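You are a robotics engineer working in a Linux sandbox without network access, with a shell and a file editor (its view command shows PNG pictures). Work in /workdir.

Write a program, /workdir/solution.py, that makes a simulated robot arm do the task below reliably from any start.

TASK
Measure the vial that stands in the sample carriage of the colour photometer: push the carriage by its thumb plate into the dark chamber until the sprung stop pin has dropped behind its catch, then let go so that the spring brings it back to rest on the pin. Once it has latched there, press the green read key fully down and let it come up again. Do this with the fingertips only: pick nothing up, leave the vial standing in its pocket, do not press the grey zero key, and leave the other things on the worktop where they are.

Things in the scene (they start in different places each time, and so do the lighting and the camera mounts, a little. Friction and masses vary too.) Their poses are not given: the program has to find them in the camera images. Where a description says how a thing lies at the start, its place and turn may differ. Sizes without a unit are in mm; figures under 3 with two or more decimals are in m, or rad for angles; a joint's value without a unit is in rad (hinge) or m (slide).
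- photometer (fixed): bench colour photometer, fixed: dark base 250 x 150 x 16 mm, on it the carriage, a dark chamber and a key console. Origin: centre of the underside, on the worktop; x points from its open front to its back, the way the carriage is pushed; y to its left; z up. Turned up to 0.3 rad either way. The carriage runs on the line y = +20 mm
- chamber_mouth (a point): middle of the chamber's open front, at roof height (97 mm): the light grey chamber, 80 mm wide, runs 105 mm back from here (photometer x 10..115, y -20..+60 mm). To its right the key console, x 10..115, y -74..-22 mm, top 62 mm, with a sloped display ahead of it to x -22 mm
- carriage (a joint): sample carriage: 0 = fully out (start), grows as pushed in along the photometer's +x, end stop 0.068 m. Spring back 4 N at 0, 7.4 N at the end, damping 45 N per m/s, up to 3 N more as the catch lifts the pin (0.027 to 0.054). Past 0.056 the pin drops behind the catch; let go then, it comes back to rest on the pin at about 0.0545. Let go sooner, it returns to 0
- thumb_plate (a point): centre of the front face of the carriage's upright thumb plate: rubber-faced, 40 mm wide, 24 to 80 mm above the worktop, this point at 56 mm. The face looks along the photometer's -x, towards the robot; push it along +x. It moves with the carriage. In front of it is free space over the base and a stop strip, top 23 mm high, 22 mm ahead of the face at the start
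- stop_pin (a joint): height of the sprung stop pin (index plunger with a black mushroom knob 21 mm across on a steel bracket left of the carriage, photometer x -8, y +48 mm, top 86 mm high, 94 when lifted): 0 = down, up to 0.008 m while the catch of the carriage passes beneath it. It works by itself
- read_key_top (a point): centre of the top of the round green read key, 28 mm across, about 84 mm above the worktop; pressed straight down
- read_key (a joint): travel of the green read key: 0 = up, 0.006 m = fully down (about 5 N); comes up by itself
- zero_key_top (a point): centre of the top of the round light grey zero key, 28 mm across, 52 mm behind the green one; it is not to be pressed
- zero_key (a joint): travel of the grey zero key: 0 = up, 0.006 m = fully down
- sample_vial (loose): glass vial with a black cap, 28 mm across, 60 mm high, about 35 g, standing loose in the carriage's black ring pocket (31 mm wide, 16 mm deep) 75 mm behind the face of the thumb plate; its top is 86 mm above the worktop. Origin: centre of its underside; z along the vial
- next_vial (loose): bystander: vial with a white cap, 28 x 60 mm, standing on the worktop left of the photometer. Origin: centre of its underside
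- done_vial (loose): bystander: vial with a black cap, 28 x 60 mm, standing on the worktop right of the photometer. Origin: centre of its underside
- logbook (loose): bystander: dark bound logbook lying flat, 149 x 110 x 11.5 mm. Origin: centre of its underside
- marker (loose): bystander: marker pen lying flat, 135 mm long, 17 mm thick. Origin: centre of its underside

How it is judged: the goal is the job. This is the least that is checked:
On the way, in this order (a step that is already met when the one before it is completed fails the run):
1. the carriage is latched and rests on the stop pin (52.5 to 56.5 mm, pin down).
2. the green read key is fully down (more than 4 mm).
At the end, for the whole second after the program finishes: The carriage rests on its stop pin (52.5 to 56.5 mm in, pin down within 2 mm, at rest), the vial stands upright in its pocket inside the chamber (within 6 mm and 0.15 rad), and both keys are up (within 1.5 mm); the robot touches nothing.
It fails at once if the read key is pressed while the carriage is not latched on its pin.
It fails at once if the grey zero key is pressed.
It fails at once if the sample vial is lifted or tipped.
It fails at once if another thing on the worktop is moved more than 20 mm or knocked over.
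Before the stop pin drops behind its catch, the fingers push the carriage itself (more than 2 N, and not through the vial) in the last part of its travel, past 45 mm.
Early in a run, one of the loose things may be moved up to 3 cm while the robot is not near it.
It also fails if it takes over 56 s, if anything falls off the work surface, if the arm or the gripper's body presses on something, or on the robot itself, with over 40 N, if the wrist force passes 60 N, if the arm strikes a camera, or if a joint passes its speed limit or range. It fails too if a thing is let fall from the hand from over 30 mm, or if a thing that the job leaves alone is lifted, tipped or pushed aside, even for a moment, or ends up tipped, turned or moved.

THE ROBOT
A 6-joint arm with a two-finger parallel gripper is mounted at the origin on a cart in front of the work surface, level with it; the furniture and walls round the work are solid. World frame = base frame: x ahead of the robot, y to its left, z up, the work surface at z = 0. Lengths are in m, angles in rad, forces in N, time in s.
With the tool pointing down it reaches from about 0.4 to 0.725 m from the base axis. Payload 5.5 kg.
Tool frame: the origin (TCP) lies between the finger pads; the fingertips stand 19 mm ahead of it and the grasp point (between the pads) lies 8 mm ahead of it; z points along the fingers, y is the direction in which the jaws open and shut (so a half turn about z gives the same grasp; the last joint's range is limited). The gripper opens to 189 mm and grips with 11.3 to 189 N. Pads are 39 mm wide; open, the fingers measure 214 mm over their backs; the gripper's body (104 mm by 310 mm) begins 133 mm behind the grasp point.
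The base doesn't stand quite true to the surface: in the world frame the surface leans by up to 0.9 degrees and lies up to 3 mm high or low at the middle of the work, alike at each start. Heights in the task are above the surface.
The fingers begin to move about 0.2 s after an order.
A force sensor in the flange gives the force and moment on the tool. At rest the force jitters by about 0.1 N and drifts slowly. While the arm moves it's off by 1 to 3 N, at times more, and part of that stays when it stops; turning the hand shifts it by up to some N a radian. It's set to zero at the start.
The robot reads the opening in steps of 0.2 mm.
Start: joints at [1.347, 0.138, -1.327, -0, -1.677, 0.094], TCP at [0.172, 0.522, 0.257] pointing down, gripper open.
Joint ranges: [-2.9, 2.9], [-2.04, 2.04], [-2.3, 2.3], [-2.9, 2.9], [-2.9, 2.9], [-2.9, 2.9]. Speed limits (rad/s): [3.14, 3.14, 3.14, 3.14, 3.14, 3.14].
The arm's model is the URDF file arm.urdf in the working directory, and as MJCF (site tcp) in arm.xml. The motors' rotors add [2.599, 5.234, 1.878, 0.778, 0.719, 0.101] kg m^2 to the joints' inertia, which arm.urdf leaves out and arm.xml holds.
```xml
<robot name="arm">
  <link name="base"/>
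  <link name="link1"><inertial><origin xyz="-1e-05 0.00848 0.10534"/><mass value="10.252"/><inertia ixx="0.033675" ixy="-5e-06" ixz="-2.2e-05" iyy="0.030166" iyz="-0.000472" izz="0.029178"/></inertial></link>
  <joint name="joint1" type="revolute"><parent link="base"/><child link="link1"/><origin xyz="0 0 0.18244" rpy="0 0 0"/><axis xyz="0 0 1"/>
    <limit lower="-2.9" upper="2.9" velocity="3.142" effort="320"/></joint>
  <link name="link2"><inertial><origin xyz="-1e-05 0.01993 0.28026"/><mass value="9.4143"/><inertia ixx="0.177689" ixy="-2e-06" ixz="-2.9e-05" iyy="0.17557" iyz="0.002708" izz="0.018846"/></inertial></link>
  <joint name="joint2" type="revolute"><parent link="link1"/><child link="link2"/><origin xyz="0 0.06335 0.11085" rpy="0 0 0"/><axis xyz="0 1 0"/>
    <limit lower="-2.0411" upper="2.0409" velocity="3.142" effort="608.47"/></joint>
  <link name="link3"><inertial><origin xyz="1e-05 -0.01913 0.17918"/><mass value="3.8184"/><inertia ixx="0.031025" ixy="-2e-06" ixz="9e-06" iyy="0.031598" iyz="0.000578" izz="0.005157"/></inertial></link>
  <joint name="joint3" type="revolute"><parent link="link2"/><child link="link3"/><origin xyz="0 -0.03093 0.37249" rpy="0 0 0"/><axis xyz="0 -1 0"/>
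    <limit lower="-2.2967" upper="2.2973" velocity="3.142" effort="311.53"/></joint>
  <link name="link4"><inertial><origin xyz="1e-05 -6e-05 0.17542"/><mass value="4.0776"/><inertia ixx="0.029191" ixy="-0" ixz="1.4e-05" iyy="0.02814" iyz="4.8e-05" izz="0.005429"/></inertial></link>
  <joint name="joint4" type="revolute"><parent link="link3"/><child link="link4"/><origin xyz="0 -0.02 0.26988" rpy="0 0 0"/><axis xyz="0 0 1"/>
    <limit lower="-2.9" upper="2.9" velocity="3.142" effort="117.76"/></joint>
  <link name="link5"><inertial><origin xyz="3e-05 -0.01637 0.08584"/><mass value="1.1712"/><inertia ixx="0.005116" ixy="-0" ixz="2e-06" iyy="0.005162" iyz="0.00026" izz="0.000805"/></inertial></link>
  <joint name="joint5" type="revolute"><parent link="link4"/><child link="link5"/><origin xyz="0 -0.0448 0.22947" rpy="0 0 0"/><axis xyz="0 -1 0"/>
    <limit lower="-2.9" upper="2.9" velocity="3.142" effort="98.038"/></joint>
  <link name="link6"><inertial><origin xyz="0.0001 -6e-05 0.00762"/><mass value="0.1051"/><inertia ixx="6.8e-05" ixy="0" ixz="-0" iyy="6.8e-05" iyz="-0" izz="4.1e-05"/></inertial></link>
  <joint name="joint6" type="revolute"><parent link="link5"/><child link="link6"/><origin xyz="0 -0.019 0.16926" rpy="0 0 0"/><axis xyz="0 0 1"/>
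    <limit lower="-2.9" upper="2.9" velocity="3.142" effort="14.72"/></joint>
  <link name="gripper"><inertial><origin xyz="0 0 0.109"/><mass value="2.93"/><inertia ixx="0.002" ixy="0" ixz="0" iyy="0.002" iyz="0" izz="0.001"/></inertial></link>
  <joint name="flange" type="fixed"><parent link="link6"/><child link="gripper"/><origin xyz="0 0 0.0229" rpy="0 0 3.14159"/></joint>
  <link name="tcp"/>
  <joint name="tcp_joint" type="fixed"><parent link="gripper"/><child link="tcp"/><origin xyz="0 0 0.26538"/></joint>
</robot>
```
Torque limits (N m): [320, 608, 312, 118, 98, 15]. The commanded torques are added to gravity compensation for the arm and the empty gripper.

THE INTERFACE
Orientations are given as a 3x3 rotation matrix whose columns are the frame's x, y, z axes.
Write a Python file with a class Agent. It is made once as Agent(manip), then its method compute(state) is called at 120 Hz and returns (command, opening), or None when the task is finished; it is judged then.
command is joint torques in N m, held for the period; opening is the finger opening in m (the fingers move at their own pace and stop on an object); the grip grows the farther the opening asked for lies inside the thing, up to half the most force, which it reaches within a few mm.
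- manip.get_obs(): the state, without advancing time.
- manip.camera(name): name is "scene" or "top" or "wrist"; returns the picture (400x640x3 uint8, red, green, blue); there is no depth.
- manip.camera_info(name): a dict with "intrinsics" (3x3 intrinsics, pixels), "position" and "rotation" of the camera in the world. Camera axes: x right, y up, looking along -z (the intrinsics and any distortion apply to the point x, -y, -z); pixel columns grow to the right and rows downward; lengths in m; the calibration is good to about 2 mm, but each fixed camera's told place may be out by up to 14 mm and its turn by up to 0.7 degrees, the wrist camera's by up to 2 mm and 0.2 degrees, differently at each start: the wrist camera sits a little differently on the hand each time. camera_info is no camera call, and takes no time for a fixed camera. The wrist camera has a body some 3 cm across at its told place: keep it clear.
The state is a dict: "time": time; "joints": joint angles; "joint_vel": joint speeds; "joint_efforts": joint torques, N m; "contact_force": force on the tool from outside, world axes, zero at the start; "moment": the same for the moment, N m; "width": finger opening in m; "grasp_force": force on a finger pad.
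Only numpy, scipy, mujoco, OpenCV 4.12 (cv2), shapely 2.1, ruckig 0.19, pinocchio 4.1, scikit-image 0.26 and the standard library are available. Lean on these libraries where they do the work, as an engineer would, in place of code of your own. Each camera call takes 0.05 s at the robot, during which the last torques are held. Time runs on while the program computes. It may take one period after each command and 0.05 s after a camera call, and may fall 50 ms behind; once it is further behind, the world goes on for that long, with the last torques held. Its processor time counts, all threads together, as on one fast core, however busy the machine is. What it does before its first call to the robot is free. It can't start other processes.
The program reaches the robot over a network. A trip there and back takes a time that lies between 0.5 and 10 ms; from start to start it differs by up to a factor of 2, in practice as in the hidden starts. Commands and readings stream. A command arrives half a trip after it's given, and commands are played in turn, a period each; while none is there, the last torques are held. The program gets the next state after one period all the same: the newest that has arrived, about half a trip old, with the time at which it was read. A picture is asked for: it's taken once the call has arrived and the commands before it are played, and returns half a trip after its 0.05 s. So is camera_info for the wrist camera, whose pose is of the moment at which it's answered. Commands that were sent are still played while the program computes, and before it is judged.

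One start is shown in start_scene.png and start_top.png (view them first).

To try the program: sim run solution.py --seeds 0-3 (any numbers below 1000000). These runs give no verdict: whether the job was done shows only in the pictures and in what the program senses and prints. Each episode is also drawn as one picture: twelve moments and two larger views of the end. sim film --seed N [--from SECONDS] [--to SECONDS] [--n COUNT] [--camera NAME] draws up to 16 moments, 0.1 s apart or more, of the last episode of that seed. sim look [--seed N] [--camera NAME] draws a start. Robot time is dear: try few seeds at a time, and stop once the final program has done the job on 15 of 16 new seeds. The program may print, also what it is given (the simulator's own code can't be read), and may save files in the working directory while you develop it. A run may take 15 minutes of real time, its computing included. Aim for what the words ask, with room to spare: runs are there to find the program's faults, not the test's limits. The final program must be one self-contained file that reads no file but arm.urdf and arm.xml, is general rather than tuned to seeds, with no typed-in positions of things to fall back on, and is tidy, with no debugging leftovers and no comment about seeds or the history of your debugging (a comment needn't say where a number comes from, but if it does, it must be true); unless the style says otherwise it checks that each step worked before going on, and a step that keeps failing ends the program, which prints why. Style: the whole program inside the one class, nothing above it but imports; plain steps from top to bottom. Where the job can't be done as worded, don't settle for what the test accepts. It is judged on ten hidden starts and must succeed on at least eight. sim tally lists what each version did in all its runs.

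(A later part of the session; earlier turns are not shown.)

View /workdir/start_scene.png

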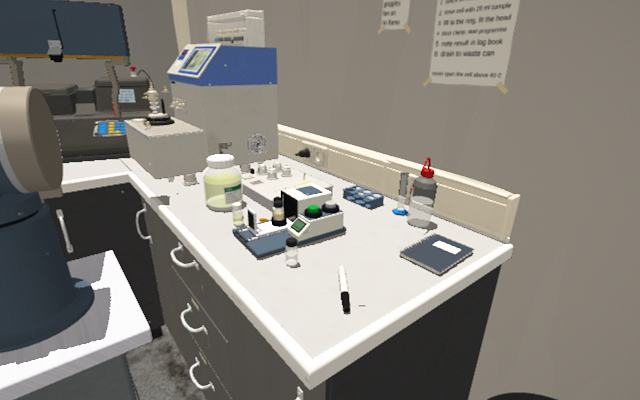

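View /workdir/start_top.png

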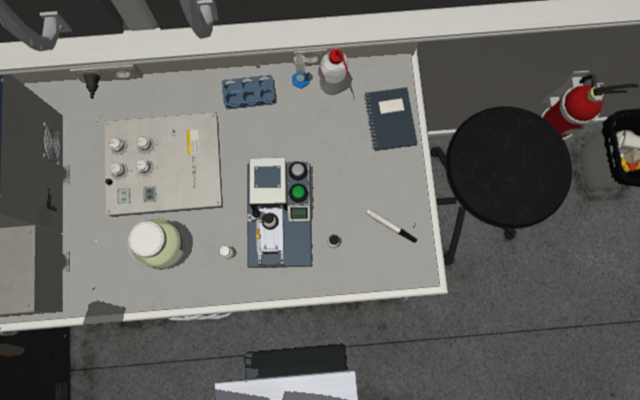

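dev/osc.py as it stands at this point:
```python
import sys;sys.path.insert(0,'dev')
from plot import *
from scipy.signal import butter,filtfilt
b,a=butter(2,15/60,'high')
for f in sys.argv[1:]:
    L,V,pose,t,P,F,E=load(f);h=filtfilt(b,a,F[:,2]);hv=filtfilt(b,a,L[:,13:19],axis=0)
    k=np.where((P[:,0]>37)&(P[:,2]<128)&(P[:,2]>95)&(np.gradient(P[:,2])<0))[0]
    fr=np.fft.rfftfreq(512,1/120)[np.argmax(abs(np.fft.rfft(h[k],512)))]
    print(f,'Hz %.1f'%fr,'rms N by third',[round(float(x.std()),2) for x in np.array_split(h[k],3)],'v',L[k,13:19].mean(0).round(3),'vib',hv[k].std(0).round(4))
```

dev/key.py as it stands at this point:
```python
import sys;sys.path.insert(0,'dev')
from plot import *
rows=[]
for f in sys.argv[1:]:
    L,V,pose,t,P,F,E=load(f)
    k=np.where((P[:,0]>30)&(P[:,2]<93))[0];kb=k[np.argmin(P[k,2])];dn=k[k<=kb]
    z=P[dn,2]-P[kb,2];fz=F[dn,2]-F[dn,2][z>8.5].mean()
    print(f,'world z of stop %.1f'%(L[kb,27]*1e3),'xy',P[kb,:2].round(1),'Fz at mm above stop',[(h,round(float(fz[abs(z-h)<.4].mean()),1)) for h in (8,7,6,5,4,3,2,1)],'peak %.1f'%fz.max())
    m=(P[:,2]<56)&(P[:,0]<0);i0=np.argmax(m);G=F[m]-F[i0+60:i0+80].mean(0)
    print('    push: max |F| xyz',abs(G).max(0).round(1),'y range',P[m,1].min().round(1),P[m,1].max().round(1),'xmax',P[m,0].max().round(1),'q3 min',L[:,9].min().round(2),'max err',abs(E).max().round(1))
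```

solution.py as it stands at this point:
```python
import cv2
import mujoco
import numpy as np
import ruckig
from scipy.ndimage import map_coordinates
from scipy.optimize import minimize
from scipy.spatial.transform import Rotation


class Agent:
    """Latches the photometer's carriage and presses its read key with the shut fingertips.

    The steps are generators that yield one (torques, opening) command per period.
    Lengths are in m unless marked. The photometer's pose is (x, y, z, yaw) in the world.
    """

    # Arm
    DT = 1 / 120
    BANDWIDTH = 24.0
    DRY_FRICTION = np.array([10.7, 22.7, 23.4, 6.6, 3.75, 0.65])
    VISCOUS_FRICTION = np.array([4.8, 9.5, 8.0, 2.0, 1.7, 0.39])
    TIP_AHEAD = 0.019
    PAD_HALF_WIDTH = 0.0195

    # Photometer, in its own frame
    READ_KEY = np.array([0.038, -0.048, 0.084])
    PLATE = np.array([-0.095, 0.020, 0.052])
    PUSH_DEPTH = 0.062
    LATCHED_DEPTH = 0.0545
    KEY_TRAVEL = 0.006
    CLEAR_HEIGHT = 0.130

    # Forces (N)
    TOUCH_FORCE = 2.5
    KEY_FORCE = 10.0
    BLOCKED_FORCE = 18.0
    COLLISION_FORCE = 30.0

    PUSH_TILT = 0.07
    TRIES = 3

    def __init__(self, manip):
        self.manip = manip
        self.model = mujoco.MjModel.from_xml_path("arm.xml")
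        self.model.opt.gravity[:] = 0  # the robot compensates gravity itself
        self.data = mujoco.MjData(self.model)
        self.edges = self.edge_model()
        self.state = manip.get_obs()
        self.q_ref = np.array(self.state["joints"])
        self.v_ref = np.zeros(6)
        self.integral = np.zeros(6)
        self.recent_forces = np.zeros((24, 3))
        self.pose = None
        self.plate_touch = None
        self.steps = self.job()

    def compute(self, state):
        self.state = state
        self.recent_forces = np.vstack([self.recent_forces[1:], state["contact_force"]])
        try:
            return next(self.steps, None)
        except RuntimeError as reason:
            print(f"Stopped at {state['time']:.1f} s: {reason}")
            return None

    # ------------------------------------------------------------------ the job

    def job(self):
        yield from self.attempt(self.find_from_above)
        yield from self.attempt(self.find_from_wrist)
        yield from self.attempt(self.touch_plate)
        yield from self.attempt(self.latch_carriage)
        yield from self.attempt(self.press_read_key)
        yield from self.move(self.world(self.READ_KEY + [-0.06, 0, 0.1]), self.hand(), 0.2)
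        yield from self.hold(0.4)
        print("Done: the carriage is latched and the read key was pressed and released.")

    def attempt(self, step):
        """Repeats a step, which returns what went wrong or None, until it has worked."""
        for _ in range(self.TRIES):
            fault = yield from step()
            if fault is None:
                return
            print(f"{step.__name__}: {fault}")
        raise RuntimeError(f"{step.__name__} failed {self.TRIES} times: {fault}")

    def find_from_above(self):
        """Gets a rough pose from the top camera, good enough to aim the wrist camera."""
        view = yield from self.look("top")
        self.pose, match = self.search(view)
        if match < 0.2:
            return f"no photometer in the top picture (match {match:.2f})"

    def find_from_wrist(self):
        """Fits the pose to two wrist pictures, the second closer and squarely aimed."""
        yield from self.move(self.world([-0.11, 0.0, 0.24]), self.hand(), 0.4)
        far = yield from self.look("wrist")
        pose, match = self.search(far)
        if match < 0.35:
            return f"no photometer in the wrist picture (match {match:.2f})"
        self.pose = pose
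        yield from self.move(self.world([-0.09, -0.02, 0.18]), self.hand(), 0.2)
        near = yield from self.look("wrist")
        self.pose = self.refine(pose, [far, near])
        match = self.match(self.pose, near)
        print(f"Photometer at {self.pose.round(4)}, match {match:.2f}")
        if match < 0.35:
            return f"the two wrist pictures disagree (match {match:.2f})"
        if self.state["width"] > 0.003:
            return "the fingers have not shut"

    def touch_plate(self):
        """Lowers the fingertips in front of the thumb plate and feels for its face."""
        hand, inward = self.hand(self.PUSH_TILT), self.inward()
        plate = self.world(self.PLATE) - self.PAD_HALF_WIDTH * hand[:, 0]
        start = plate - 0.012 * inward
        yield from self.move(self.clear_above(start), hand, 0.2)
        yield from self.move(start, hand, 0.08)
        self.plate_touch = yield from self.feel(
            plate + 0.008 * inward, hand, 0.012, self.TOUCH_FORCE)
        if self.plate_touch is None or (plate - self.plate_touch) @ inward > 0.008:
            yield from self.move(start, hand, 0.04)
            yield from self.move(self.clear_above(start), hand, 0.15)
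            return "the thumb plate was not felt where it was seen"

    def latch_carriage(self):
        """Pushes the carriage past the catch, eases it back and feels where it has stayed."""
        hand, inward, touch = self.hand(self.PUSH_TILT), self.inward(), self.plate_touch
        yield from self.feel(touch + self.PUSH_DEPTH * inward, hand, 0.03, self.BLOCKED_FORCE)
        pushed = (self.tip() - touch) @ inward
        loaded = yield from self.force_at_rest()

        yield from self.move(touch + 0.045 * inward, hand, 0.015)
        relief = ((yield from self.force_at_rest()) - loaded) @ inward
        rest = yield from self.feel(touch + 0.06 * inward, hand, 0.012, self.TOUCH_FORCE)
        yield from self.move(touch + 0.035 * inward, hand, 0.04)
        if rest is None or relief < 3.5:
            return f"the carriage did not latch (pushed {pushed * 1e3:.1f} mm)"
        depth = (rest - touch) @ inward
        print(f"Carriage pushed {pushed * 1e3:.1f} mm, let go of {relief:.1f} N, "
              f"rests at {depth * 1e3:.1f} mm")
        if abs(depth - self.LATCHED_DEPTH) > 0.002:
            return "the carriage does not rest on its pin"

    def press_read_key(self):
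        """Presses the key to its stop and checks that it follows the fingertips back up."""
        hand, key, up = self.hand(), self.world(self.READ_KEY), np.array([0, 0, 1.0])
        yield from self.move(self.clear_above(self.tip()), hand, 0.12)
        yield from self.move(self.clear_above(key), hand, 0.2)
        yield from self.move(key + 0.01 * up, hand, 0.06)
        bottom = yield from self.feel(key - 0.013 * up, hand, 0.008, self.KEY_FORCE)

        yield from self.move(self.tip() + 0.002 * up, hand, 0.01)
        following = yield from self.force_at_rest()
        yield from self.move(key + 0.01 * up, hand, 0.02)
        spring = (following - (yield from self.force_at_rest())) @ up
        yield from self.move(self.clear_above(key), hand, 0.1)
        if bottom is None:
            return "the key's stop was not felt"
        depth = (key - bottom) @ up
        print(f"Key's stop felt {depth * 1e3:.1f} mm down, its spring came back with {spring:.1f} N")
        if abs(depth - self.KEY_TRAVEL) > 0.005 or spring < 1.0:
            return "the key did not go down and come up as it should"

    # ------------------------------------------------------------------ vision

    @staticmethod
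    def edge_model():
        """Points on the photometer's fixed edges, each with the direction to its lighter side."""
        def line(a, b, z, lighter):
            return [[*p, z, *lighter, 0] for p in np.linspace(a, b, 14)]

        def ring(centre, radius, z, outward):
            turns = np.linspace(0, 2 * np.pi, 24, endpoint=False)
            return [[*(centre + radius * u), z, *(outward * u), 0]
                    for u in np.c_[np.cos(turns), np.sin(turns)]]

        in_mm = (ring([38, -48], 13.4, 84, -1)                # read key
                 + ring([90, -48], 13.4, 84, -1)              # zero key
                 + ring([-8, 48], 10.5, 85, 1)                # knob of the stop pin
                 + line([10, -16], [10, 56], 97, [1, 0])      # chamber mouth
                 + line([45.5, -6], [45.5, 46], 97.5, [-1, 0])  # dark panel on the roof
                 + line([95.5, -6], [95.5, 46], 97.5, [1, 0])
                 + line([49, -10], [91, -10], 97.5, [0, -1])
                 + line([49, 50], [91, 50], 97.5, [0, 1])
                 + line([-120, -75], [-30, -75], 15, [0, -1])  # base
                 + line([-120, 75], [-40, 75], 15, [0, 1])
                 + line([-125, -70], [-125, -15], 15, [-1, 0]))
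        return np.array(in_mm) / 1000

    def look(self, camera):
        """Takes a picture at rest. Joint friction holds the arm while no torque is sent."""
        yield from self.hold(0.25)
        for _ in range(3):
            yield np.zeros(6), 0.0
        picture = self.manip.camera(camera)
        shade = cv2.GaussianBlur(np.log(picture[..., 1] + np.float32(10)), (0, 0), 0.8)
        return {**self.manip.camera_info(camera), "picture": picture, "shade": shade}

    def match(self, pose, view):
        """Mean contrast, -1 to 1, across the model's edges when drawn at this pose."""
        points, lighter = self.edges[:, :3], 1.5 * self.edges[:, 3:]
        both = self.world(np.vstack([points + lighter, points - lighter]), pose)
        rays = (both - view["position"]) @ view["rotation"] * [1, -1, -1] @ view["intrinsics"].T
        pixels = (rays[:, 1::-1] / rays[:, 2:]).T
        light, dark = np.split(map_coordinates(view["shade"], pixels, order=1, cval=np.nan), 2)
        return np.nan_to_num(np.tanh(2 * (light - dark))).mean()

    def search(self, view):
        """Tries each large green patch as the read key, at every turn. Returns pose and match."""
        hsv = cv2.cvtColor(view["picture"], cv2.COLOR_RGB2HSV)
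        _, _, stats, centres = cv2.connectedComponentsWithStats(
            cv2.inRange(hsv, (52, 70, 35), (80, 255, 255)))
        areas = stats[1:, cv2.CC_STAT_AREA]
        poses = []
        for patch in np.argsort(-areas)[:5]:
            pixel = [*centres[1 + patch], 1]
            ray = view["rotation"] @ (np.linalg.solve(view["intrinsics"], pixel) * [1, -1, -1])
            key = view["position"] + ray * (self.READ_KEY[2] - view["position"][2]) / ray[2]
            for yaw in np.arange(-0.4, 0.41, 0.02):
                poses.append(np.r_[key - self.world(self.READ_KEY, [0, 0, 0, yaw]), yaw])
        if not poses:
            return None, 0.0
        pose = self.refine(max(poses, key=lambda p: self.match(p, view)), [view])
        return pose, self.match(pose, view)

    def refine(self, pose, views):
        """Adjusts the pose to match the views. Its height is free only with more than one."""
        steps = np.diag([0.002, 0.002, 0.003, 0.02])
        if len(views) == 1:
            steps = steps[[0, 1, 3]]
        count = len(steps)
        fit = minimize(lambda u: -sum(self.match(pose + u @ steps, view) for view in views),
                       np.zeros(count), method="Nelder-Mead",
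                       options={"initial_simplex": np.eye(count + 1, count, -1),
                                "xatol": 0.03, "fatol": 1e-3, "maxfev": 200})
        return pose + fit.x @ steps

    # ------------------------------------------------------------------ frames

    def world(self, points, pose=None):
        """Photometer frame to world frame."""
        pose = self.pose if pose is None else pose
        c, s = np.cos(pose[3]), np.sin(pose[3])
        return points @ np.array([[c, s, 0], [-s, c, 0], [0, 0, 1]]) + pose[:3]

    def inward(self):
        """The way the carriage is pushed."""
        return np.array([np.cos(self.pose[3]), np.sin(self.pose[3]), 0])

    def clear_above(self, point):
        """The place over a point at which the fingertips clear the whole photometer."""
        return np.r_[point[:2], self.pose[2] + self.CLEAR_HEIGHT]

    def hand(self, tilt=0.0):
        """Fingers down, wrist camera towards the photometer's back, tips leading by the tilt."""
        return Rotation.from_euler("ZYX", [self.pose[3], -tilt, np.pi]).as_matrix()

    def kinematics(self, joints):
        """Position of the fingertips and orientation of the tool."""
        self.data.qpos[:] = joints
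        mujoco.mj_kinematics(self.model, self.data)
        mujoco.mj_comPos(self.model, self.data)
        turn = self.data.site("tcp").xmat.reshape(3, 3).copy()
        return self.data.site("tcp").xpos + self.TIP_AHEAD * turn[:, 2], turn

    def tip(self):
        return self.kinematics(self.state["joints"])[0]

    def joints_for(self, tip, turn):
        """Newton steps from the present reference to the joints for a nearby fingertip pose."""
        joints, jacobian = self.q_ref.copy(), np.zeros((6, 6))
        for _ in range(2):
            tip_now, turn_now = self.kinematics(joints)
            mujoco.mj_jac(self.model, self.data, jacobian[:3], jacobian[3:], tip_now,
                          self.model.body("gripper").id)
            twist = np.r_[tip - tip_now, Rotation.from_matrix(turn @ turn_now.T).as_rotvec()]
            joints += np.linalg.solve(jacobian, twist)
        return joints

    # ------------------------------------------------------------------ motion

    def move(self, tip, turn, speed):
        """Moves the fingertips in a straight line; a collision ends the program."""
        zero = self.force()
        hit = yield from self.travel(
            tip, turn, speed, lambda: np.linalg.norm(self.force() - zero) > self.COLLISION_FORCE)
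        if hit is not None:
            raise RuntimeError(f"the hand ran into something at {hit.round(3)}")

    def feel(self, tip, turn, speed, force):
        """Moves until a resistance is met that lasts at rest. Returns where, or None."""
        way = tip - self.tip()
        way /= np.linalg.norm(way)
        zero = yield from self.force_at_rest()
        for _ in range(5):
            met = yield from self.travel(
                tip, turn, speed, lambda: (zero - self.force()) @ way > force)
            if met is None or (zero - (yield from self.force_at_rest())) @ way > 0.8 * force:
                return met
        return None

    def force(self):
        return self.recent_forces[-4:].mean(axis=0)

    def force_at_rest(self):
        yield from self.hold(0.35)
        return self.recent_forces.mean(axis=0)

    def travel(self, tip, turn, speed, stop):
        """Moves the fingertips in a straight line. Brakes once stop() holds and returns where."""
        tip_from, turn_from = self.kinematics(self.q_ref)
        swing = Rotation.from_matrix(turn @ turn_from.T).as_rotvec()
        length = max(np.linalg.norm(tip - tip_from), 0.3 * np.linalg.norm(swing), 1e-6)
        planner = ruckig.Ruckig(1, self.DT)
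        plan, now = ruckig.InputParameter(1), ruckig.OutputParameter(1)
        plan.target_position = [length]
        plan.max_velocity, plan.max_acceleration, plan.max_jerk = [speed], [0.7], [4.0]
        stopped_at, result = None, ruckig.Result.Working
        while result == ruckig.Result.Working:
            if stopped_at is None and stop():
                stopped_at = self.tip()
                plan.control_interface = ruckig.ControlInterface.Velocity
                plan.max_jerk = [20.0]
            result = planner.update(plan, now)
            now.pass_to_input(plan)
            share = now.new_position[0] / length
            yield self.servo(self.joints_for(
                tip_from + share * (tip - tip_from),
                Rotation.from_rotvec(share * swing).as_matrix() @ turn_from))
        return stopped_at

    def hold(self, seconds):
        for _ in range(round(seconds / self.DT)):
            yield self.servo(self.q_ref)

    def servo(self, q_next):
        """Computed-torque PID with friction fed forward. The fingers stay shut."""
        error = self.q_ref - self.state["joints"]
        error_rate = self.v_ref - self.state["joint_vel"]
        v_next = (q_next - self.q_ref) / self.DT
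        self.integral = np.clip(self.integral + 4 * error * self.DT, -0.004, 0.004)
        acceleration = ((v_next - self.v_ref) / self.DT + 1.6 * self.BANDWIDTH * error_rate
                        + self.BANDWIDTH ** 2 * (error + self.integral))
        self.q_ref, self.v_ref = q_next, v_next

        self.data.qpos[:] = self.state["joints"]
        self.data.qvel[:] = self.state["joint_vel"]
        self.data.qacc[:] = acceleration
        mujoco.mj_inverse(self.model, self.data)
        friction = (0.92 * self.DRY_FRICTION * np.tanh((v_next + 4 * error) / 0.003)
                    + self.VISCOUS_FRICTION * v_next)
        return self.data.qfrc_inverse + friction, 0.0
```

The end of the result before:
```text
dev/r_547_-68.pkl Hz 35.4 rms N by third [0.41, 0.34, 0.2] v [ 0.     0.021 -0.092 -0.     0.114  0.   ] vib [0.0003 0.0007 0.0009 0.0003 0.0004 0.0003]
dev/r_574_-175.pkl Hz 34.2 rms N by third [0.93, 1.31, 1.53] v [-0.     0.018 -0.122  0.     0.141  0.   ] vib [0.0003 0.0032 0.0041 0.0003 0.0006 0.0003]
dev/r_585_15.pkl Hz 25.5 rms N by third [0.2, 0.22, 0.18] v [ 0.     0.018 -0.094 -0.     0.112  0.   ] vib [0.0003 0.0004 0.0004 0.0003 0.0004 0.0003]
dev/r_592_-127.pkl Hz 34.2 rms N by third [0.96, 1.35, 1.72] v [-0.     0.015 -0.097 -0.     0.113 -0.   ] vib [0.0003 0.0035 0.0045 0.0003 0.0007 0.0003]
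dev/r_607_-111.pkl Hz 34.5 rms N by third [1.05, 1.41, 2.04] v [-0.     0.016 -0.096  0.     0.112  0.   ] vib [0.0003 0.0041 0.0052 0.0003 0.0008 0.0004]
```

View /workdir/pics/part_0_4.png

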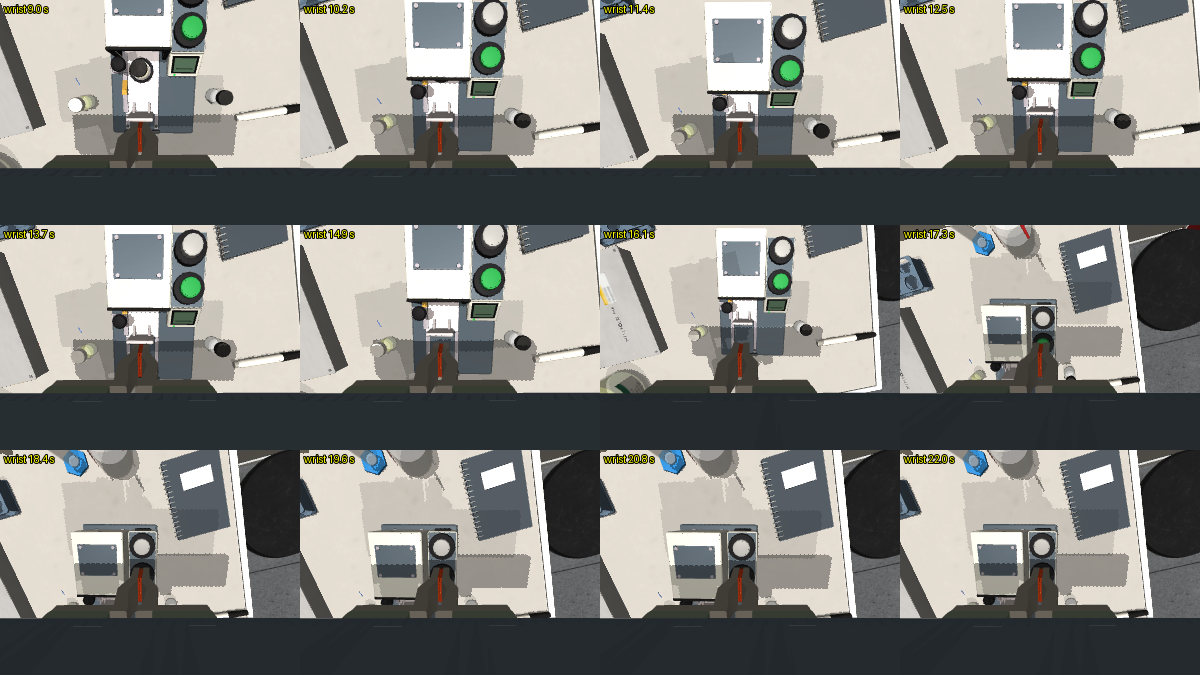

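```bash
cd /workdir; python - <<'E'
s=open('solution.py').read()
def rep(a,b):
    global s
    assert s.count(a)==1,a
    s=s.replace(a,b)
rep("from scipy.spatial","from scipy.signal import iirnotch, lfilter\nfrom scipy.spatial")
rep("    TIP_AHEAD =","    NOTCH = iirnotch(34.3, 1.5, fs=120)  # keeps the feedback from exciting the arm's resonance\n    TIP_AHEAD =")
rep("        self.recent_forces = np.zeros","        self.notch_memory = np.zeros((2, 6))\n        self.recent_forces = np.zeros")
rep("""        error_rate = self.v_ref - self.state["joint_vel"]
""","""        (error_rate,), self.notch_memory = lfilter(
            *self.NOTCH, [self.v_ref - self.state["joint_vel"]], axis=0, zi=self.notch_memory)
""")
rep("""        in_mm = (ring([38, -48], 13.4, 84, -1)                # read key
                 + ring([90, -48], 13.4, 84, -1)              # zero key
                 + ring([-8, 48], 10.5, 85, 1)                # knob of the stop pin
                 + line([10, -16], [10, 56], 97, [1, 0])      # chamber mouth
""","""        in_mm = (ring([38, -48], 13.4, 84, -1)                  # read key
                 + ring([90, -48], 13.4, 84, -1)                # zero key
                 + ring([-8, 48], 10.5, 85, 1)                  # knob of the stop pin
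                 + line([10, -16], [10, 56], 97, [1, 0])        # chamber mouth
""")
rep("[0, -1])  # base","[0, -1])   # base")
open('solution.py','w').write(s)
E
mkdir -p dev/old; mv dev/r_*.pkl dev/old; cat solution.py dev/wrap.txt > dev/t.py; sim run dev/t.py --seeds 4-5; python dev/osc.py dev/r_*.pkl; python dev/key.py dev/r_*.pkl
```

```text
seed 4: ran (25.79 s)
  peaks (forces smoothed over 0.04 s; joint_speed as a share of its limit): {'wrist_N': 14.26, 'joint_speed': 0.33}
  printed:
      search [ 0.5913 -0.1073  0.     -0.2577] 0.61
      search [ 0.6056 -0.1109  0.     -0.2414] 0.71
    Photometer at [ 0.6066 -0.1111 -0.0046 -0.2418], match 0.78
    Carriage pushed 61.9 mm, let go of 8.5 N, rests at 54.3 mm
    Key's stop felt 3.4 mm down, its spring came back with 4.9 N
    Done: the carriage is latched and the read key was pressed and released.
    dev/r_607_-111.pkl
seed 5: ran (25.63 s)
  peaks (forces smoothed over 0.04 s; joint_speed as a share of its limit): {'wrist_N': 13.25, 'joint_speed': 0.31}
  printed:
      search [ 0.6002 -0.0218  0.     -0.1319] 0.59
      search [ 0.6052 -0.0209  0.     -0.1217] 0.74
    Photometer at [ 0.6061 -0.0209 -0.0049 -0.1217], match 0.80
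    Carriage pushed 62.1 mm, let go of 8.4 N, rests at 54.5 mm
    Key's stop felt 4.4 mm down, its spring came back with 5.6 N
    Done: the carriage is latched and the read key was pressed and released.
    dev/r_606_-21.pkl
seed 4 drawn, picture: /workdir/pics/film_10_4.png
seed 5 drawn, picture: /workdir/pics/film_10_5.png
2 run
dev/r_606_-21.pkl Hz 36.6 rms N by third [0.17, 0.18, 0.23] v [ 0.     0.017 -0.095 -0.     0.112  0.   ] vib [0.0004 0.0004 0.0004 0.0003 0.0004 0.0003]
dev/r_607_-111.pkl Hz 51.1 rms N by third [0.17, 0.18, 0.2] v [-0.     0.016 -0.096  0.     0.112  0.   ] vib [0.0003 0.0003 0.0003 0.0003 0.0004 0.0004]
dev/r_606_-21.pkl world z of stop 74.8 xy [ 38.1 -48. ] Fz at mm above stop [(8, 0.1), (7, -0.0), (6, 1.5), (5, 2.2), (4, 2.6), (3, 3.6), (2, 4.2), (1, 4.3)] peak 12.7
    push: max |F| xyz [11.1  6.5  8.3] y range 19.7 21.5 xmax -53.5 q3 min -1.95 max err 1.7
dev/r_607_-111.pkl world z of stop 76.0 xy [ 38.  -48.1] Fz at mm above stop [(8, -0.3), (7, 0.0), (6, 1.4), (5, 1.8), (4, 2.5), (3, 3.3), (2, 3.4), (1, 4.1)] peak 13.4
    push: max |F| xyz [11.   3.3  6.4] y range 19.4 21.2 xmax -52.3 q3 min -1.92 max err 1.5
```

```bash
cd /workdir; sed -n 1,165p solution.py; sim run solution.py --seeds 100-107
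```

```text
import cv2
import mujoco
import numpy as np
import ruckig
from scipy.ndimage import map_coordinates
from scipy.optimize import minimize
from scipy.signal import iirnotch, lfilter
from scipy.spatial.transform import Rotation


class Agent:
    """Latches the photometer's carriage and presses its read key with the shut fingertips.

    The steps are generators that yield one (torques, opening) command per period.
    Lengths are in m unless marked. The photometer's pose is (x, y, z, yaw) in the world.
    """

    # Arm
    DT = 1 / 120
    BANDWIDTH = 24.0
    DRY_FRICTION = np.array([10.7, 22.7, 23.4, 6.6, 3.75, 0.65])
    VISCOUS_FRICTION = np.array([4.8, 9.5, 8.0, 2.0, 1.7, 0.39])
    NOTCH = iirnotch(34.3, 1.5, fs=120)  # keeps the feedback from exciting the arm's resonance
    TIP_AHEAD = 0.019
    PAD_HALF_WIDTH = 0.0195

    # Photometer, in its own frame
    READ_KEY = np.array([0.038, -0.048, 0.084])
    PLATE = np.array([-0.095, 0.020, 0.052])
    PUSH_DEPTH = 0.062
    LATCHED_DEPTH = 0.0545
    KEY_TRAVEL = 0.006
    CLEAR_HEIGHT = 0.130

    # Forces (N)
    TOUCH_FORCE = 2.5
    KEY_FORCE = 10.0
    BLOCKED_FORCE = 18.0
    COLLISION_FORCE = 30.0

    PUSH_TILT = 0.07
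    TRIES = 3

    def __init__(self, manip):
        self.manip = manip
        self.model = mujoco.MjModel.from_xml_path("arm.xml")
        self.model.opt.gravity[:] = 0  # the robot compensates gravity itself
        self.data = mujoco.MjData(self.model)
        self.edges = self.edge_model()
        self.state = manip.get_obs()
        self.q_ref = np.array(self.state["joints"])
        self.v_ref = np.zeros(6)
        self.integral = np.zeros(6)
        self.notch_memory = np.zeros((2, 6))
        self.recent_forces = np.zeros((24, 3))
        self.pose = None
        self.plate_touch = None
        self.steps = self.job()

    def compute(self, state):
        self.state = state
        self.recent_forces = np.vstack([self.recent_forces[1:], state["contact_force"]])
        try:
            return next(self.steps, None)
        except RuntimeError as reason:
            print(f"Stopped at {state['time']:.1f} s: {reason}")
            return None

    # ------------------------------------------------------------------ the job

    def job(self):
        yield from self.attempt(self.find_from_above)
        yield from self.attempt(self.find_from_wrist)
        yield from self.attempt(self.touch_plate)
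        yield from self.attempt(self.latch_carriage)
        yield from self.attempt(self.press_read_key)
        yield from self.move(self.world(self.READ_KEY + [-0.06, 0, 0.1]), self.hand(), 0.2)
        yield from self.hold(0.4)
        print("Done: the carriage is latched and the read key was pressed and released.")

    def attempt(self, step):
        """Repeats a step, which returns what went wrong or None, until it has worked."""
        for _ in range(self.TRIES):
            fault = yield from step()
            if fault is None:
                return
            print(f"{step.__name__}: {fault}")
        raise RuntimeError(f"{step.__name__} failed {self.TRIES} times: {fault}")

    def find_from_above(self):
        """Gets a rough pose from the top camera, good enough to aim the wrist camera."""
        view = yield from self.look("top")
        self.pose, match = self.search(view)
        if match < 0.2:
            return f"no photometer in the top picture (match {match:.2f})"

    def find_from_wrist(self):
        """Fits the pose to two wrist pictures, the second closer and squarely aimed."""
        yield from self.move(self.world([-0.11, 0.0, 0.24]), self.hand(), 0.4)
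        far = yield from self.look("wrist")
        pose, match = self.search(far)
        if match < 0.35:
            return f"no photometer in the wrist picture (match {match:.2f})"
        self.pose = pose
        yield from self.move(self.world([-0.09, -0.02, 0.18]), self.hand(), 0.2)
        near = yield from self.look("wrist")
        self.pose = self.refine(pose, [far, near])
        match = self.match(self.pose, near)
        print(f"Photometer at {self.pose.round(4)}, match {match:.2f}")
        if match < 0.35:
            return f"the two wrist pictures disagree (match {match:.2f})"
        if self.state["width"] > 0.003:
            return "the fingers have not shut"

    def touch_plate(self):
        """Lowers the fingertips in front of the thumb plate and feels for its face."""
        hand, inward = self.hand(self.PUSH_TILT), self.inward()
        plate = self.world(self.PLATE) - self.PAD_HALF_WIDTH * hand[:, 0]
        start = plate - 0.012 * inward
        yield from self.move(self.clear_above(start), hand, 0.2)
        yield from self.move(start, hand, 0.08)
        self.plate_touch = yield from self.feel(
            plate + 0.008 * inward, hand, 0.012, self.TOUCH_FORCE)
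        if self.plate_touch is None or (plate - self.plate_touch) @ inward > 0.008:
            yield from self.move(start, hand, 0.04)
            yield from self.move(self.clear_above(start), hand, 0.15)
            return "the thumb plate was not felt where it was seen"

    def latch_carriage(self):
        """Pushes the carriage past the catch, eases it back and feels where it has stayed."""
        hand, inward, touch = self.hand(self.PUSH_TILT), self.inward(), self.plate_touch
        yield from self.feel(touch + self.PUSH_DEPTH * inward, hand, 0.03, self.BLOCKED_FORCE)
        pushed = (self.tip() - touch) @ inward
        loaded = yield from self.force_at_rest()

        yield from self.move(touch + 0.045 * inward, hand, 0.015)
        relief = ((yield from self.force_at_rest()) - loaded) @ inward
        rest = yield from self.feel(touch + 0.06 * inward, hand, 0.012, self.TOUCH_FORCE)
        yield from self.move(touch + 0.035 * inward, hand, 0.04)
        if rest is None or relief < 3.5:
            return f"the carriage did not latch (pushed {pushed * 1e3:.1f} mm)"
        depth = (rest - touch) @ inward
        print(f"Carriage pushed {pushed * 1e3:.1f} mm, let go of {relief:.1f} N, "
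              f"rests at {depth * 1e3:.1f} mm")
        if abs(depth - self.LATCHED_DEPTH) > 0.002:
            return "the carriage does not rest on its pin"

    def press_read_key(self):
        """Presses the key to its stop and checks that it follows the fingertips back up."""
        hand, key, up = self.hand(), self.world(self.READ_KEY), np.array([0, 0, 1.0])
        yield from self.move(self.clear_above(self.tip()), hand, 0.12)
        yield from self.move(self.clear_above(key), hand, 0.2)
        yield from self.move(key + 0.01 * up, hand, 0.06)
        bottom = yield from self.feel(key - 0.013 * up, hand, 0.008, self.KEY_FORCE)

        yield from self.move(self.tip() + 0.002 * up, hand, 0.01)
        following = yield from self.force_at_rest()
        yield from self.move(key + 0.01 * up, hand, 0.02)
        spring = (following - (yield from self.force_at_rest())) @ up
        yield from self.move(self.clear_above(key), hand, 0.1)
        if bottom is None:
            return "the key's stop was not felt"
        depth = (key - bottom) @ up
        print(f"Key's stop felt {depth * 1e3:.1f} mm down, its spring came back with {spring:.1f} N")
        if abs(depth - self.KEY_TRAVEL) > 0.005 or spring < 1.0:
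seed 100: ran (25.78 s)
  peaks (forces smoothed over 0.04 s; joint_speed as a share of its limit): {'wrist_N': 13.69, 'joint_speed': 0.32}
  printed:
    Photometer at [ 0.5503  0.005  -0.0039 -0.2658], match 0.69
    Carriage pushed 61.1 mm, let go of 8.1 N, rests at 54.5 mm
    Key's stop felt 5.3 mm down, its spring came back with 4.1 N
    Done: the carriage is latched and the read key was pressed and released.
seed 101: ran (26.02 s)
  peaks (forces smoothed over 0.04 s; joint_speed as a share of its limit): {'wrist_N': 15.88, 'joint_speed': 0.32}
  printed:
    Photometer at [ 0.6041 -0.0589 -0.0034  0.0657], match 0.84
    Carriage pushed 61.9 mm, let go of 8.2 N, rests at 54.4 mm
    Key's stop felt 5.5 mm down, its spring came back with 4.5 N
    Done: the carriage is latched and the read key was pressed and released.
seed 102: ran (25.52 s)
  peaks (forces smoothed over 0.04 s; joint_speed as a share of its limit): {'wrist_N': 12.92, 'joint_speed': 0.31}
  printed:
    Photometer at [ 0.6051 -0.0861 -0.0049 -0.1102], match 0.77
    Carriage pushed 61.8 mm, let go of 7.8 N, rests at 54.4 mm
    Key's stop felt 3.5 mm down, its spring came back with 5.3 N
    Done: the carriage is latched and the read key was pressed and released.
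seed 103: ran (25.94 s)
  peaks (forces smoothed over 0.04 s; joint_speed as a share of its limit): {'wrist_N': 13.47, 'joint_speed': 0.37}
  printed:
    Photometer at [ 0.5156 -0.0915 -0.0032  0.2212], match 0.72
    Carriage pushed 61.3 mm, let go of 8.9 N, rests at 54.4 mm
    Key's stop felt 4.9 mm down, its spring came back with 4.2 N
    Done: the carriage is latched and the read key was pressed and released.
seed 104: ran (25.76 s)
  peaks (forces smoothed over 0.04 s; joint_speed as a share of its limit): {'wrist_N': 16.86, 'joint_speed': 0.34}
  printed:
    Photometer at [ 0.5499 -0.0358 -0.0039 -0.1133], match 0.73
    Carriage pushed 61.1 mm, let go of 7.9 N, rests at 54.5 mm
    Key's stop felt 4.8 mm down, its spring came back with 4.9 N
    Done: the carriage is latched and the read key was pressed and released.
seed 105: ran (26.12 s)
  peaks (forces smoothed over 0.04 s; joint_speed as a share of its limit): {'wrist_N': 16.66, 'joint_speed': 0.33}
  printed:
    Photometer at [ 0.5836 -0.1402 -0.0018  0.0146], match 0.75
    Carriage pushed 62.3 mm, let go of 8.5 N, rests at 54.3 mm
    Key's stop felt 5.9 mm down, its spring came back with 4.4 N
    Done: the carriage is latched and the read key was pressed and released.
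seed 106: ran (25.87 s)
  peaks (forces smoothed over 0.04 s; joint_speed as a share of its limit): {'wrist_N': 13.72, 'joint_speed': 0.32}
  printed:
    Photometer at [ 0.6201 -0.083  -0.0037 -0.0696], match 0.73
    Carriage pushed 61.7 mm, let go of 7.9 N, rests at 54.3 mm
    Key's stop felt 4.9 mm down, its spring came back with 4.5 N
    Done: the carriage is latched and the read key was pressed and released.
seed 107: ran (26.03 s)
  peaks (forces smoothed over 0.04 s; joint_speed as a share of its limit): {'wrist_N': 17.55, 'joint_speed': 0.35}
  printed:
    Photometer at [ 0.5355 -0.0354 -0.0028  0.1496], match 0.83
    Carriage pushed 60.8 mm, let go of 7.9 N, rests at 54.5 mm
    Key's stop felt 6.1 mm down, its spring came back with 5.2 N
    Done: the carriage is latched and the read key was pressed and released.
seed 100 drawn, picture: /workdir/pics/film_18_100.png
seed 101 drawn, picture: /workdir/pics/film_18_101.png
seed 102 drawn, picture: /workdir/pics/film_18_102.png
seed 103 drawn, picture: /workdir/pics/film_18_103.png
seed 104 drawn, picture: /workdir/pics/film_18_104.png
seed 105 drawn, picture: /workdir/pics/film_18_105.png
seed 106 drawn, picture: /workdir/pics/film_18_106.png
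seed 107 drawn, picture: /workdir/pics/film_18_107.png
8 run
```

```bash
cd /workdir; python - <<'E'
import numpy as np
from solution import Agent
class M:
    def get_obs(s): return {'joints':np.array([0,0,-1.7,0,-1.5,0.])}
a=Agent(M())
for x in (.48,.49,.5,.51,.52,.54,.65):
  for tilt in (.07,.035):
    w=[]
    for y in (-.18,-.1,-.05,0,.05):
      for yaw in(-.3,0,.3):
        a.pose=np.array([x,y,-.004,yaw]);h=a.hand(tilt);p=a.world(a.PLATE)-.0195*h[:,0]-.012*a.inward()
        a.q_ref=np.array([0,0,-1.7,0,-1.5,0.])
        for _ in range(6): a.q_ref=a.joints_for(p,h)
        w.append(a.q_ref[2])
    print(x,tilt,round(min(w),3),end=' | ')
  print()
E
```

View /workdir/pics/film_18_103.png

```text
0.48 0.07 -2.258 | 0.48 0.035 -2.217 | 
0.49 0.07 -2.236 | 0.49 0.035 -2.195 | 
0.5 0.07 -2.213 | 0.5 0.035 -2.171 | 
0.51 0.07 -2.19 | 0.51 0.035 -2.148 | 
0.52 0.07 -2.167 | 0.52 0.035 -2.124 | 
0.54 0.07 -2.119 | 0.54 0.035 -2.076 | 
0.65 0.07 -1.838 | 0.65 0.035 -1.789 |
```

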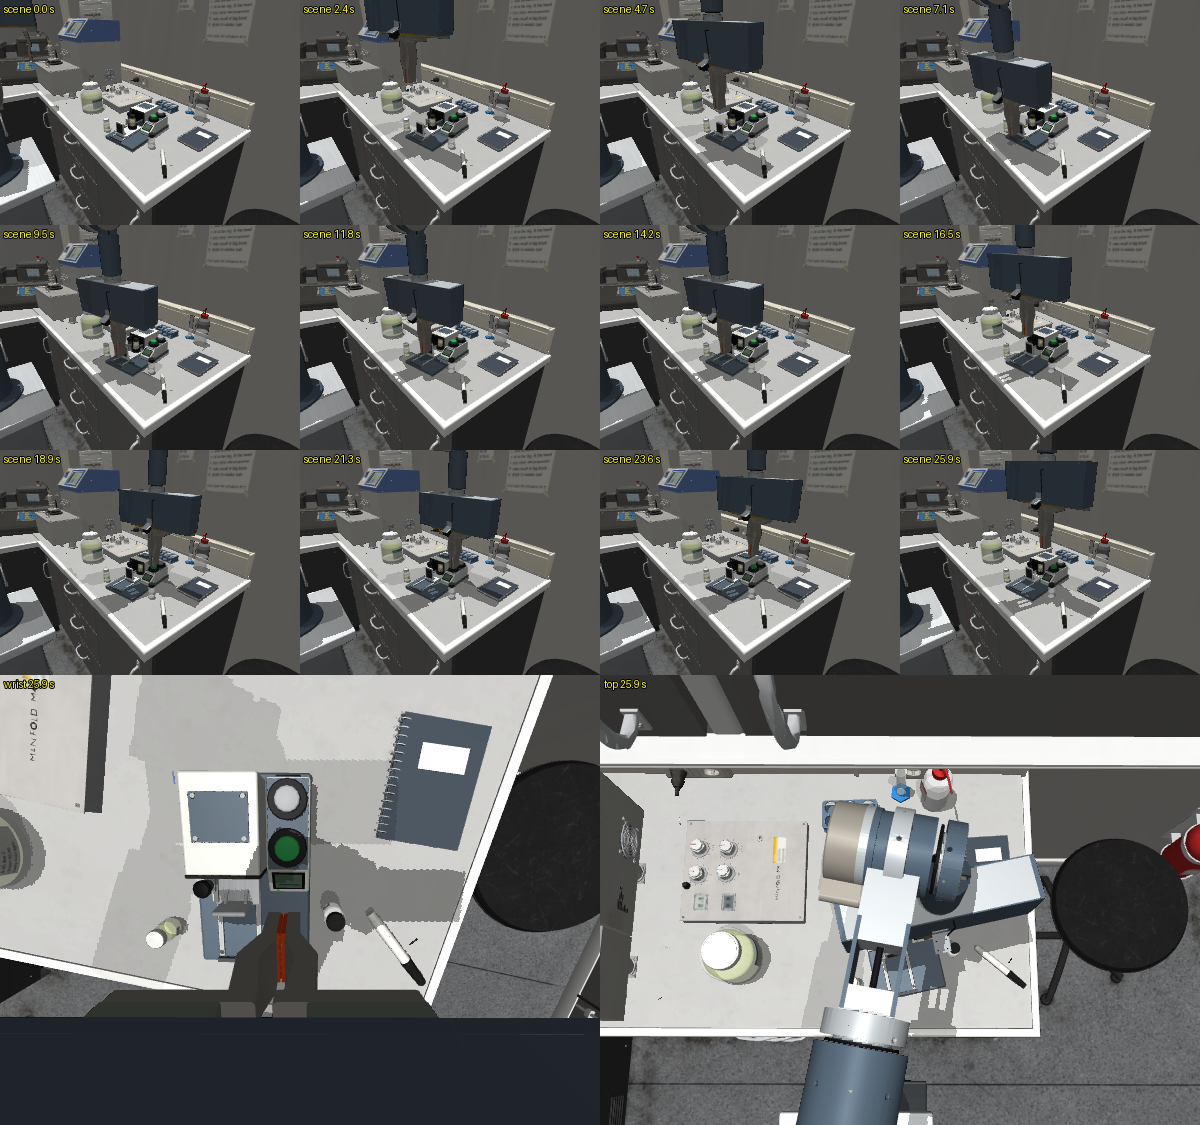

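```bash
cd /workdir; sim run solution.py --seeds 108-115; sim tally; python - <<'E'
import cv2,glob,numpy as np
T=[];S=[]
for s in range(100,116):
    im=cv2.imread(sorted(glob.glob(f'pics/film_*_{s}.png'))[-1])
    a=cv2.resize(im[740:1000,110:420],(310,260));b=cv2.resize(im[530:630,985:1104],(310,260),interpolation=cv2.INTER_CUBIC)
    t=np.hstack([a,b]);cv2.putText(t,str(s),(4,20),0,.7,(0,0,255),2);T.append(t)
T+=[T[0]*0]*2
cv2.imwrite('m.png',np.vstack([np.hstack(T[i:i+3]) for i in range(0,18,3)]))
E
```

View /workdir/m.png

```text
seed 108: ran (25.73 s)
  peaks (forces smoothed over 0.04 s; joint_speed as a share of its limit): {'wrist_N': 16.85, 'joint_speed': 0.34}
  printed:
    Photometer at [ 0.574  -0.1122 -0.0047 -0.0836], match 0.68
    Carriage pushed 61.3 mm, let go of 7.6 N, rests at 54.4 mm
    Key's stop felt 3.3 mm down, its spring came back with 5.0 N
    Done: the carriage is latched and the read key was pressed and released.
seed 109: ran (25.94 s)
  peaks (forces smoothed over 0.04 s; joint_speed as a share of its limit): {'wrist_N': 13.17, 'joint_speed': 0.35}
  printed:
    Photometer at [ 0.5838 -0.1556 -0.0025 -0.0531], match 0.77
    Carriage pushed 62.0 mm, let go of 8.3 N, rests at 54.5 mm
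    Key's stop felt 4.9 mm down, its spring came back with 5.4 N
    Done: the carriage is latched and the read key was pressed and released.
seed 110: ran (26.33 s)
  peaks (forces smoothed over 0.04 s; joint_speed as a share of its limit): {'wrist_N': 12.36, 'joint_speed': 0.34}
  printed:
    Photometer at [ 0.5914 -0.0811 -0.0014  0.0084], match 0.83
    Carriage pushed 62.1 mm, let go of 7.5 N, rests at 54.5 mm
    Key's stop felt 7.1 mm down, its spring came back with 4.1 N
    Done: the carriage is latched and the read key was pressed and released.
seed 111: ran (25.85 s)
  peaks (forces smoothed over 0.04 s; joint_speed as a share of its limit): {'wrist_N': 14.16, 'joint_speed': 0.36}
  printed:
    Photometer at [ 0.521  -0.0588 -0.0035  0.104 ], match 0.74
    Carriage pushed 61.1 mm, let go of 8.1 N, rests at 54.5 mm
    Key's stop felt 4.9 mm down, its spring came back with 4.6 N
    Done: the carriage is latched and the read key was pressed and released.
seed 112: ran (25.76 s)
  peaks (forces smoothed over 0.04 s; joint_speed as a share of its limit): {'wrist_N': 13.57, 'joint_speed': 0.32}
  printed:
    Photometer at [ 0.5671 -0.0451 -0.0033 -0.2756], match 0.83
    Carriage pushed 61.3 mm, let go of 7.9 N, rests at 54.4 mm
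    Key's stop felt 5.3 mm down, its spring came back with 5.2 N
    Done: the carriage is latched and the read key was pressed and released.
seed 113: ran (25.83 s)
  peaks (forces smoothed over 0.04 s; joint_speed as a share of its limit): {'wrist_N': 13.17, 'joint_speed': 0.32}
  printed:
    Photometer at [ 0.5772 -0.0211 -0.0033  0.0869], match 0.79
    Carriage pushed 60.9 mm, let go of 7.5 N, rests at 54.4 mm
    Key's stop felt 5.9 mm down, its spring came back with 4.3 N
    Done: the carriage is latched and the read key was pressed and released.
seed 114: ran (25.79 s)
  peaks (forces smoothed over 0.04 s; joint_speed as a share of its limit): {'wrist_N': 12.99, 'joint_speed': 0.36}
  printed:
    Photometer at [ 0.5196 -0.0054 -0.004   0.1304], match 0.80
    Carriage pushed 60.8 mm, let go of 9.6 N, rests at 54.5 mm
    Key's stop felt 5.1 mm down, its spring came back with 4.9 N
    Done: the carriage is latched and the read key was pressed and released.
seed 115: ran (25.52 s)
  peaks (forces smoothed over 0.04 s; joint_speed as a share of its limit): {'wrist_N': 12.81, 'joint_speed': 0.36}
  printed:
    Photometer at [ 0.5472 -0.0904 -0.0043 -0.0329], match 0.81
    Carriage pushed 60.8 mm, let go of 8.2 N, rests at 54.4 mm
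    Key's stop felt 3.7 mm down, its spring came back with 5.0 N
    Done: the carriage is latched and the read key was pressed and released.
seed 108 drawn, picture: /workdir/pics/film_26_108.png
seed 109 drawn, picture: /workdir/pics/film_26_109.png
seed 110 drawn, picture: /workdir/pics/film_26_110.png
seed 111 drawn, picture: /workdir/pics/film_26_111.png
seed 112 drawn, picture: /workdir/pics/film_26_112.png
seed 113 drawn, picture: /workdir/pics/film_26_113.png
seed 114 drawn, picture: /workdir/pics/film_26_114.png
seed 115 drawn, picture: /workdir/pics/film_26_115.png
8 run
version 1, dev/p0.py: 1 runs, on seeds 0; peak wrist force 0 N, highest fall 0 mm, largest shift of a thing to be left alone 0 mm
version 2, dev/p1.py: 2 runs, on seeds 0-1; peak wrist force 6 N, highest fall 0 mm, largest shift of a thing to be left alone 0 mm
version 3, dev/t.py: 1 runs, on seeds 0; peak wrist force 13 N, highest fall 0 mm, largest shift of a thing to be left alone 0 mm
version 4, dev/t.py: 4 runs, on seeds 1-4; peak wrist force 13 N, highest fall 0 mm, largest shift of a thing to be left alone 0 mm
version 5, dev/t.py: 2 runs, on seeds 4-5; peak wrist force 14 N, highest fall 0 mm, largest shift of a thing to be left alone 0 mm
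version 6, solution.py as it stands: 16 runs, on seeds 100-115; peak wrist force 18 N, highest fall 0 mm, largest shift of a thing to be left alone 0 mm
```

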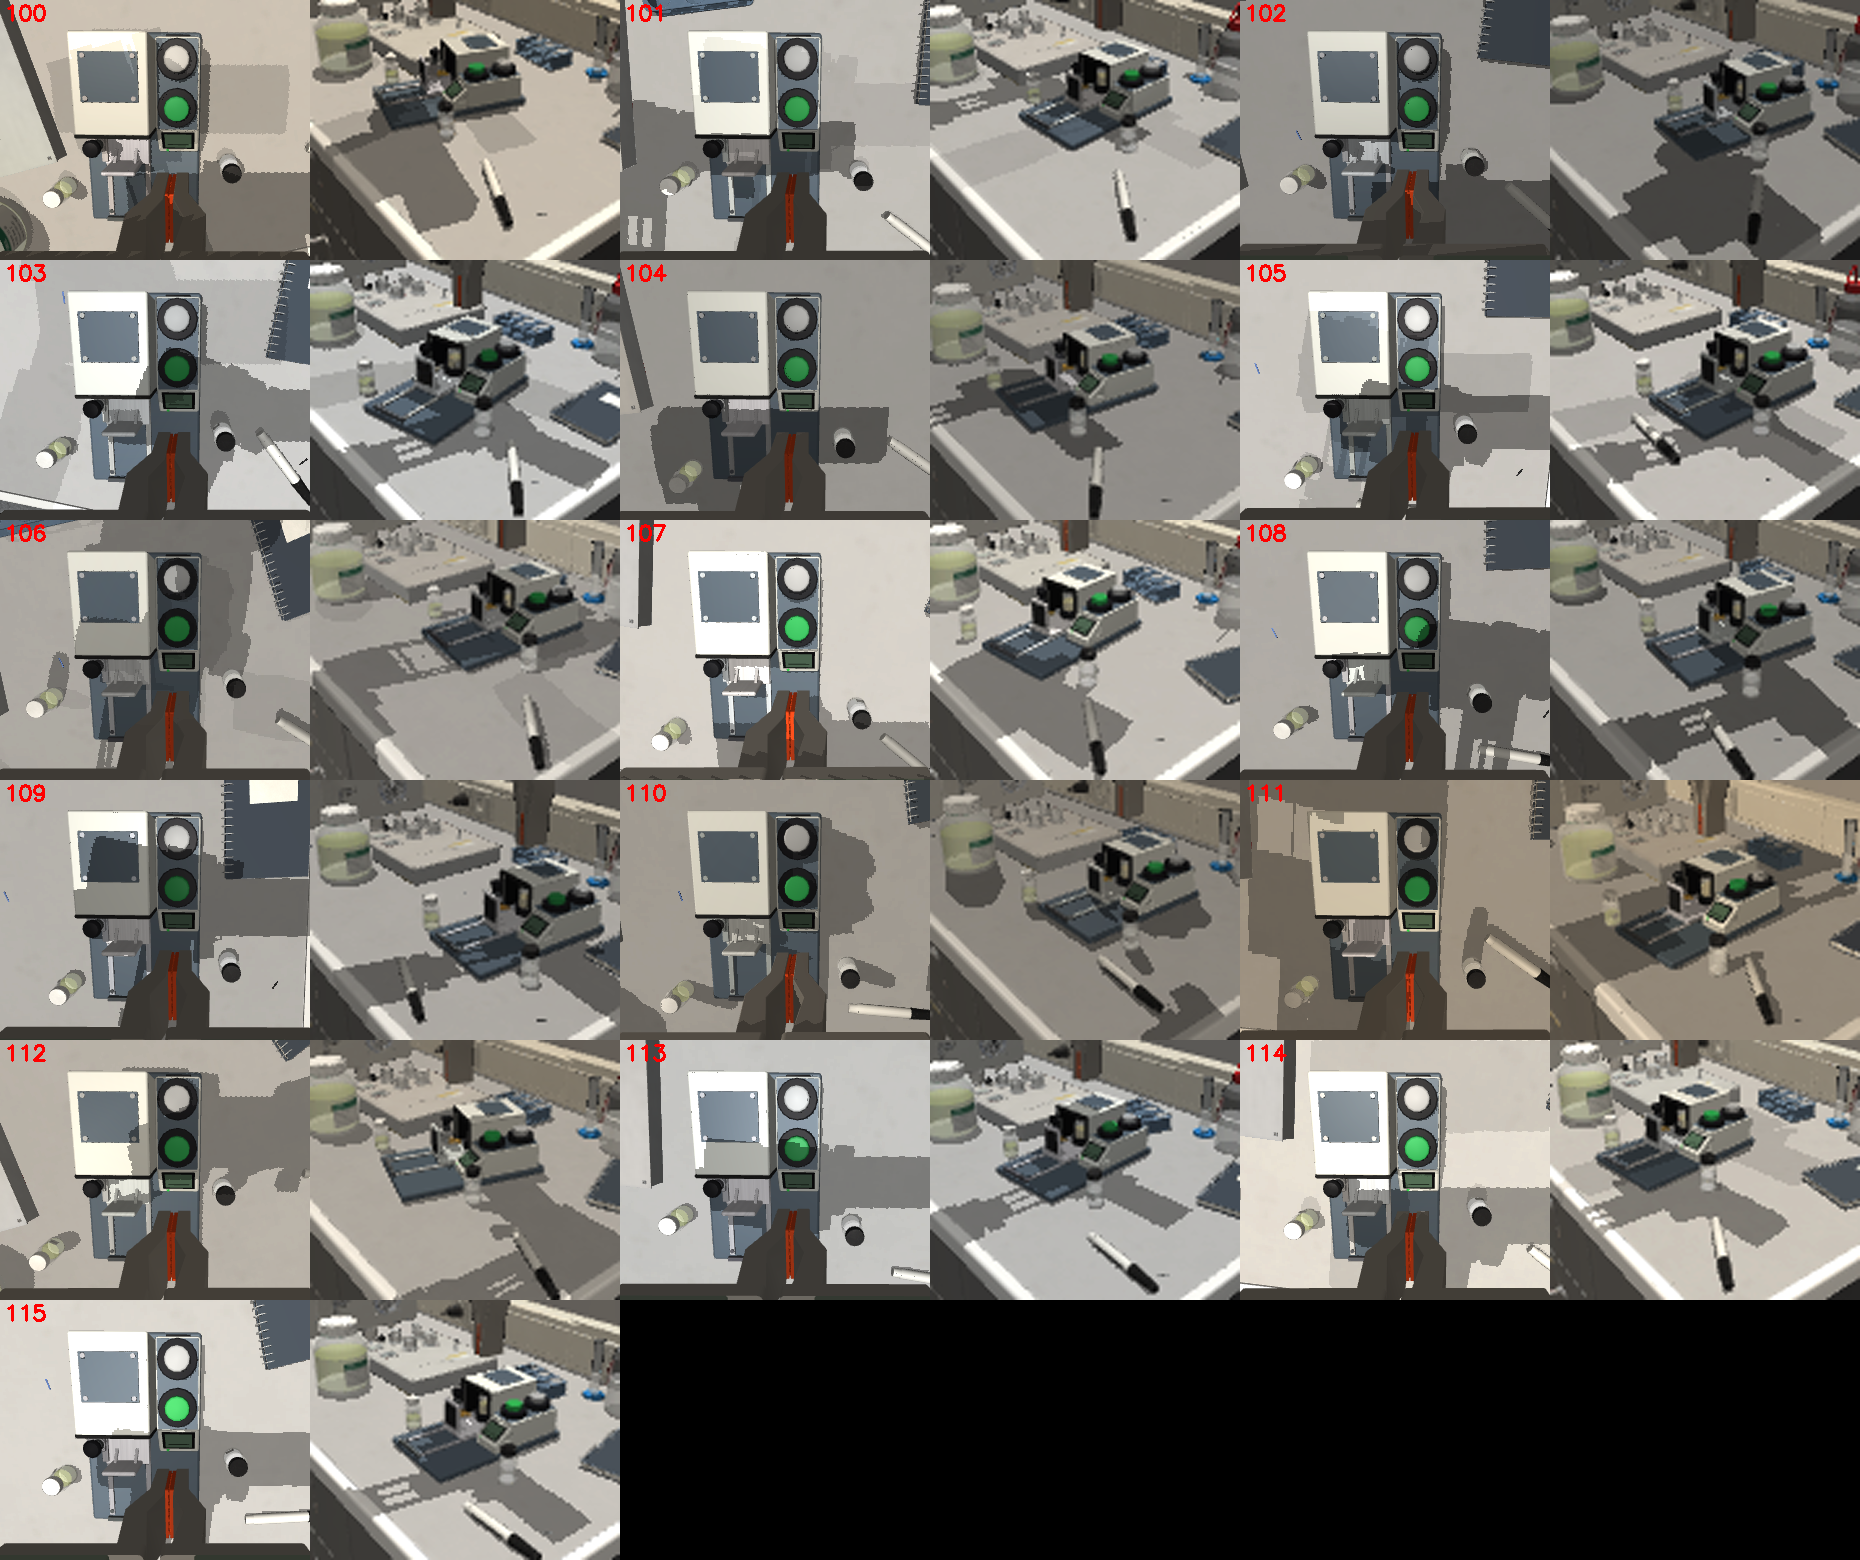

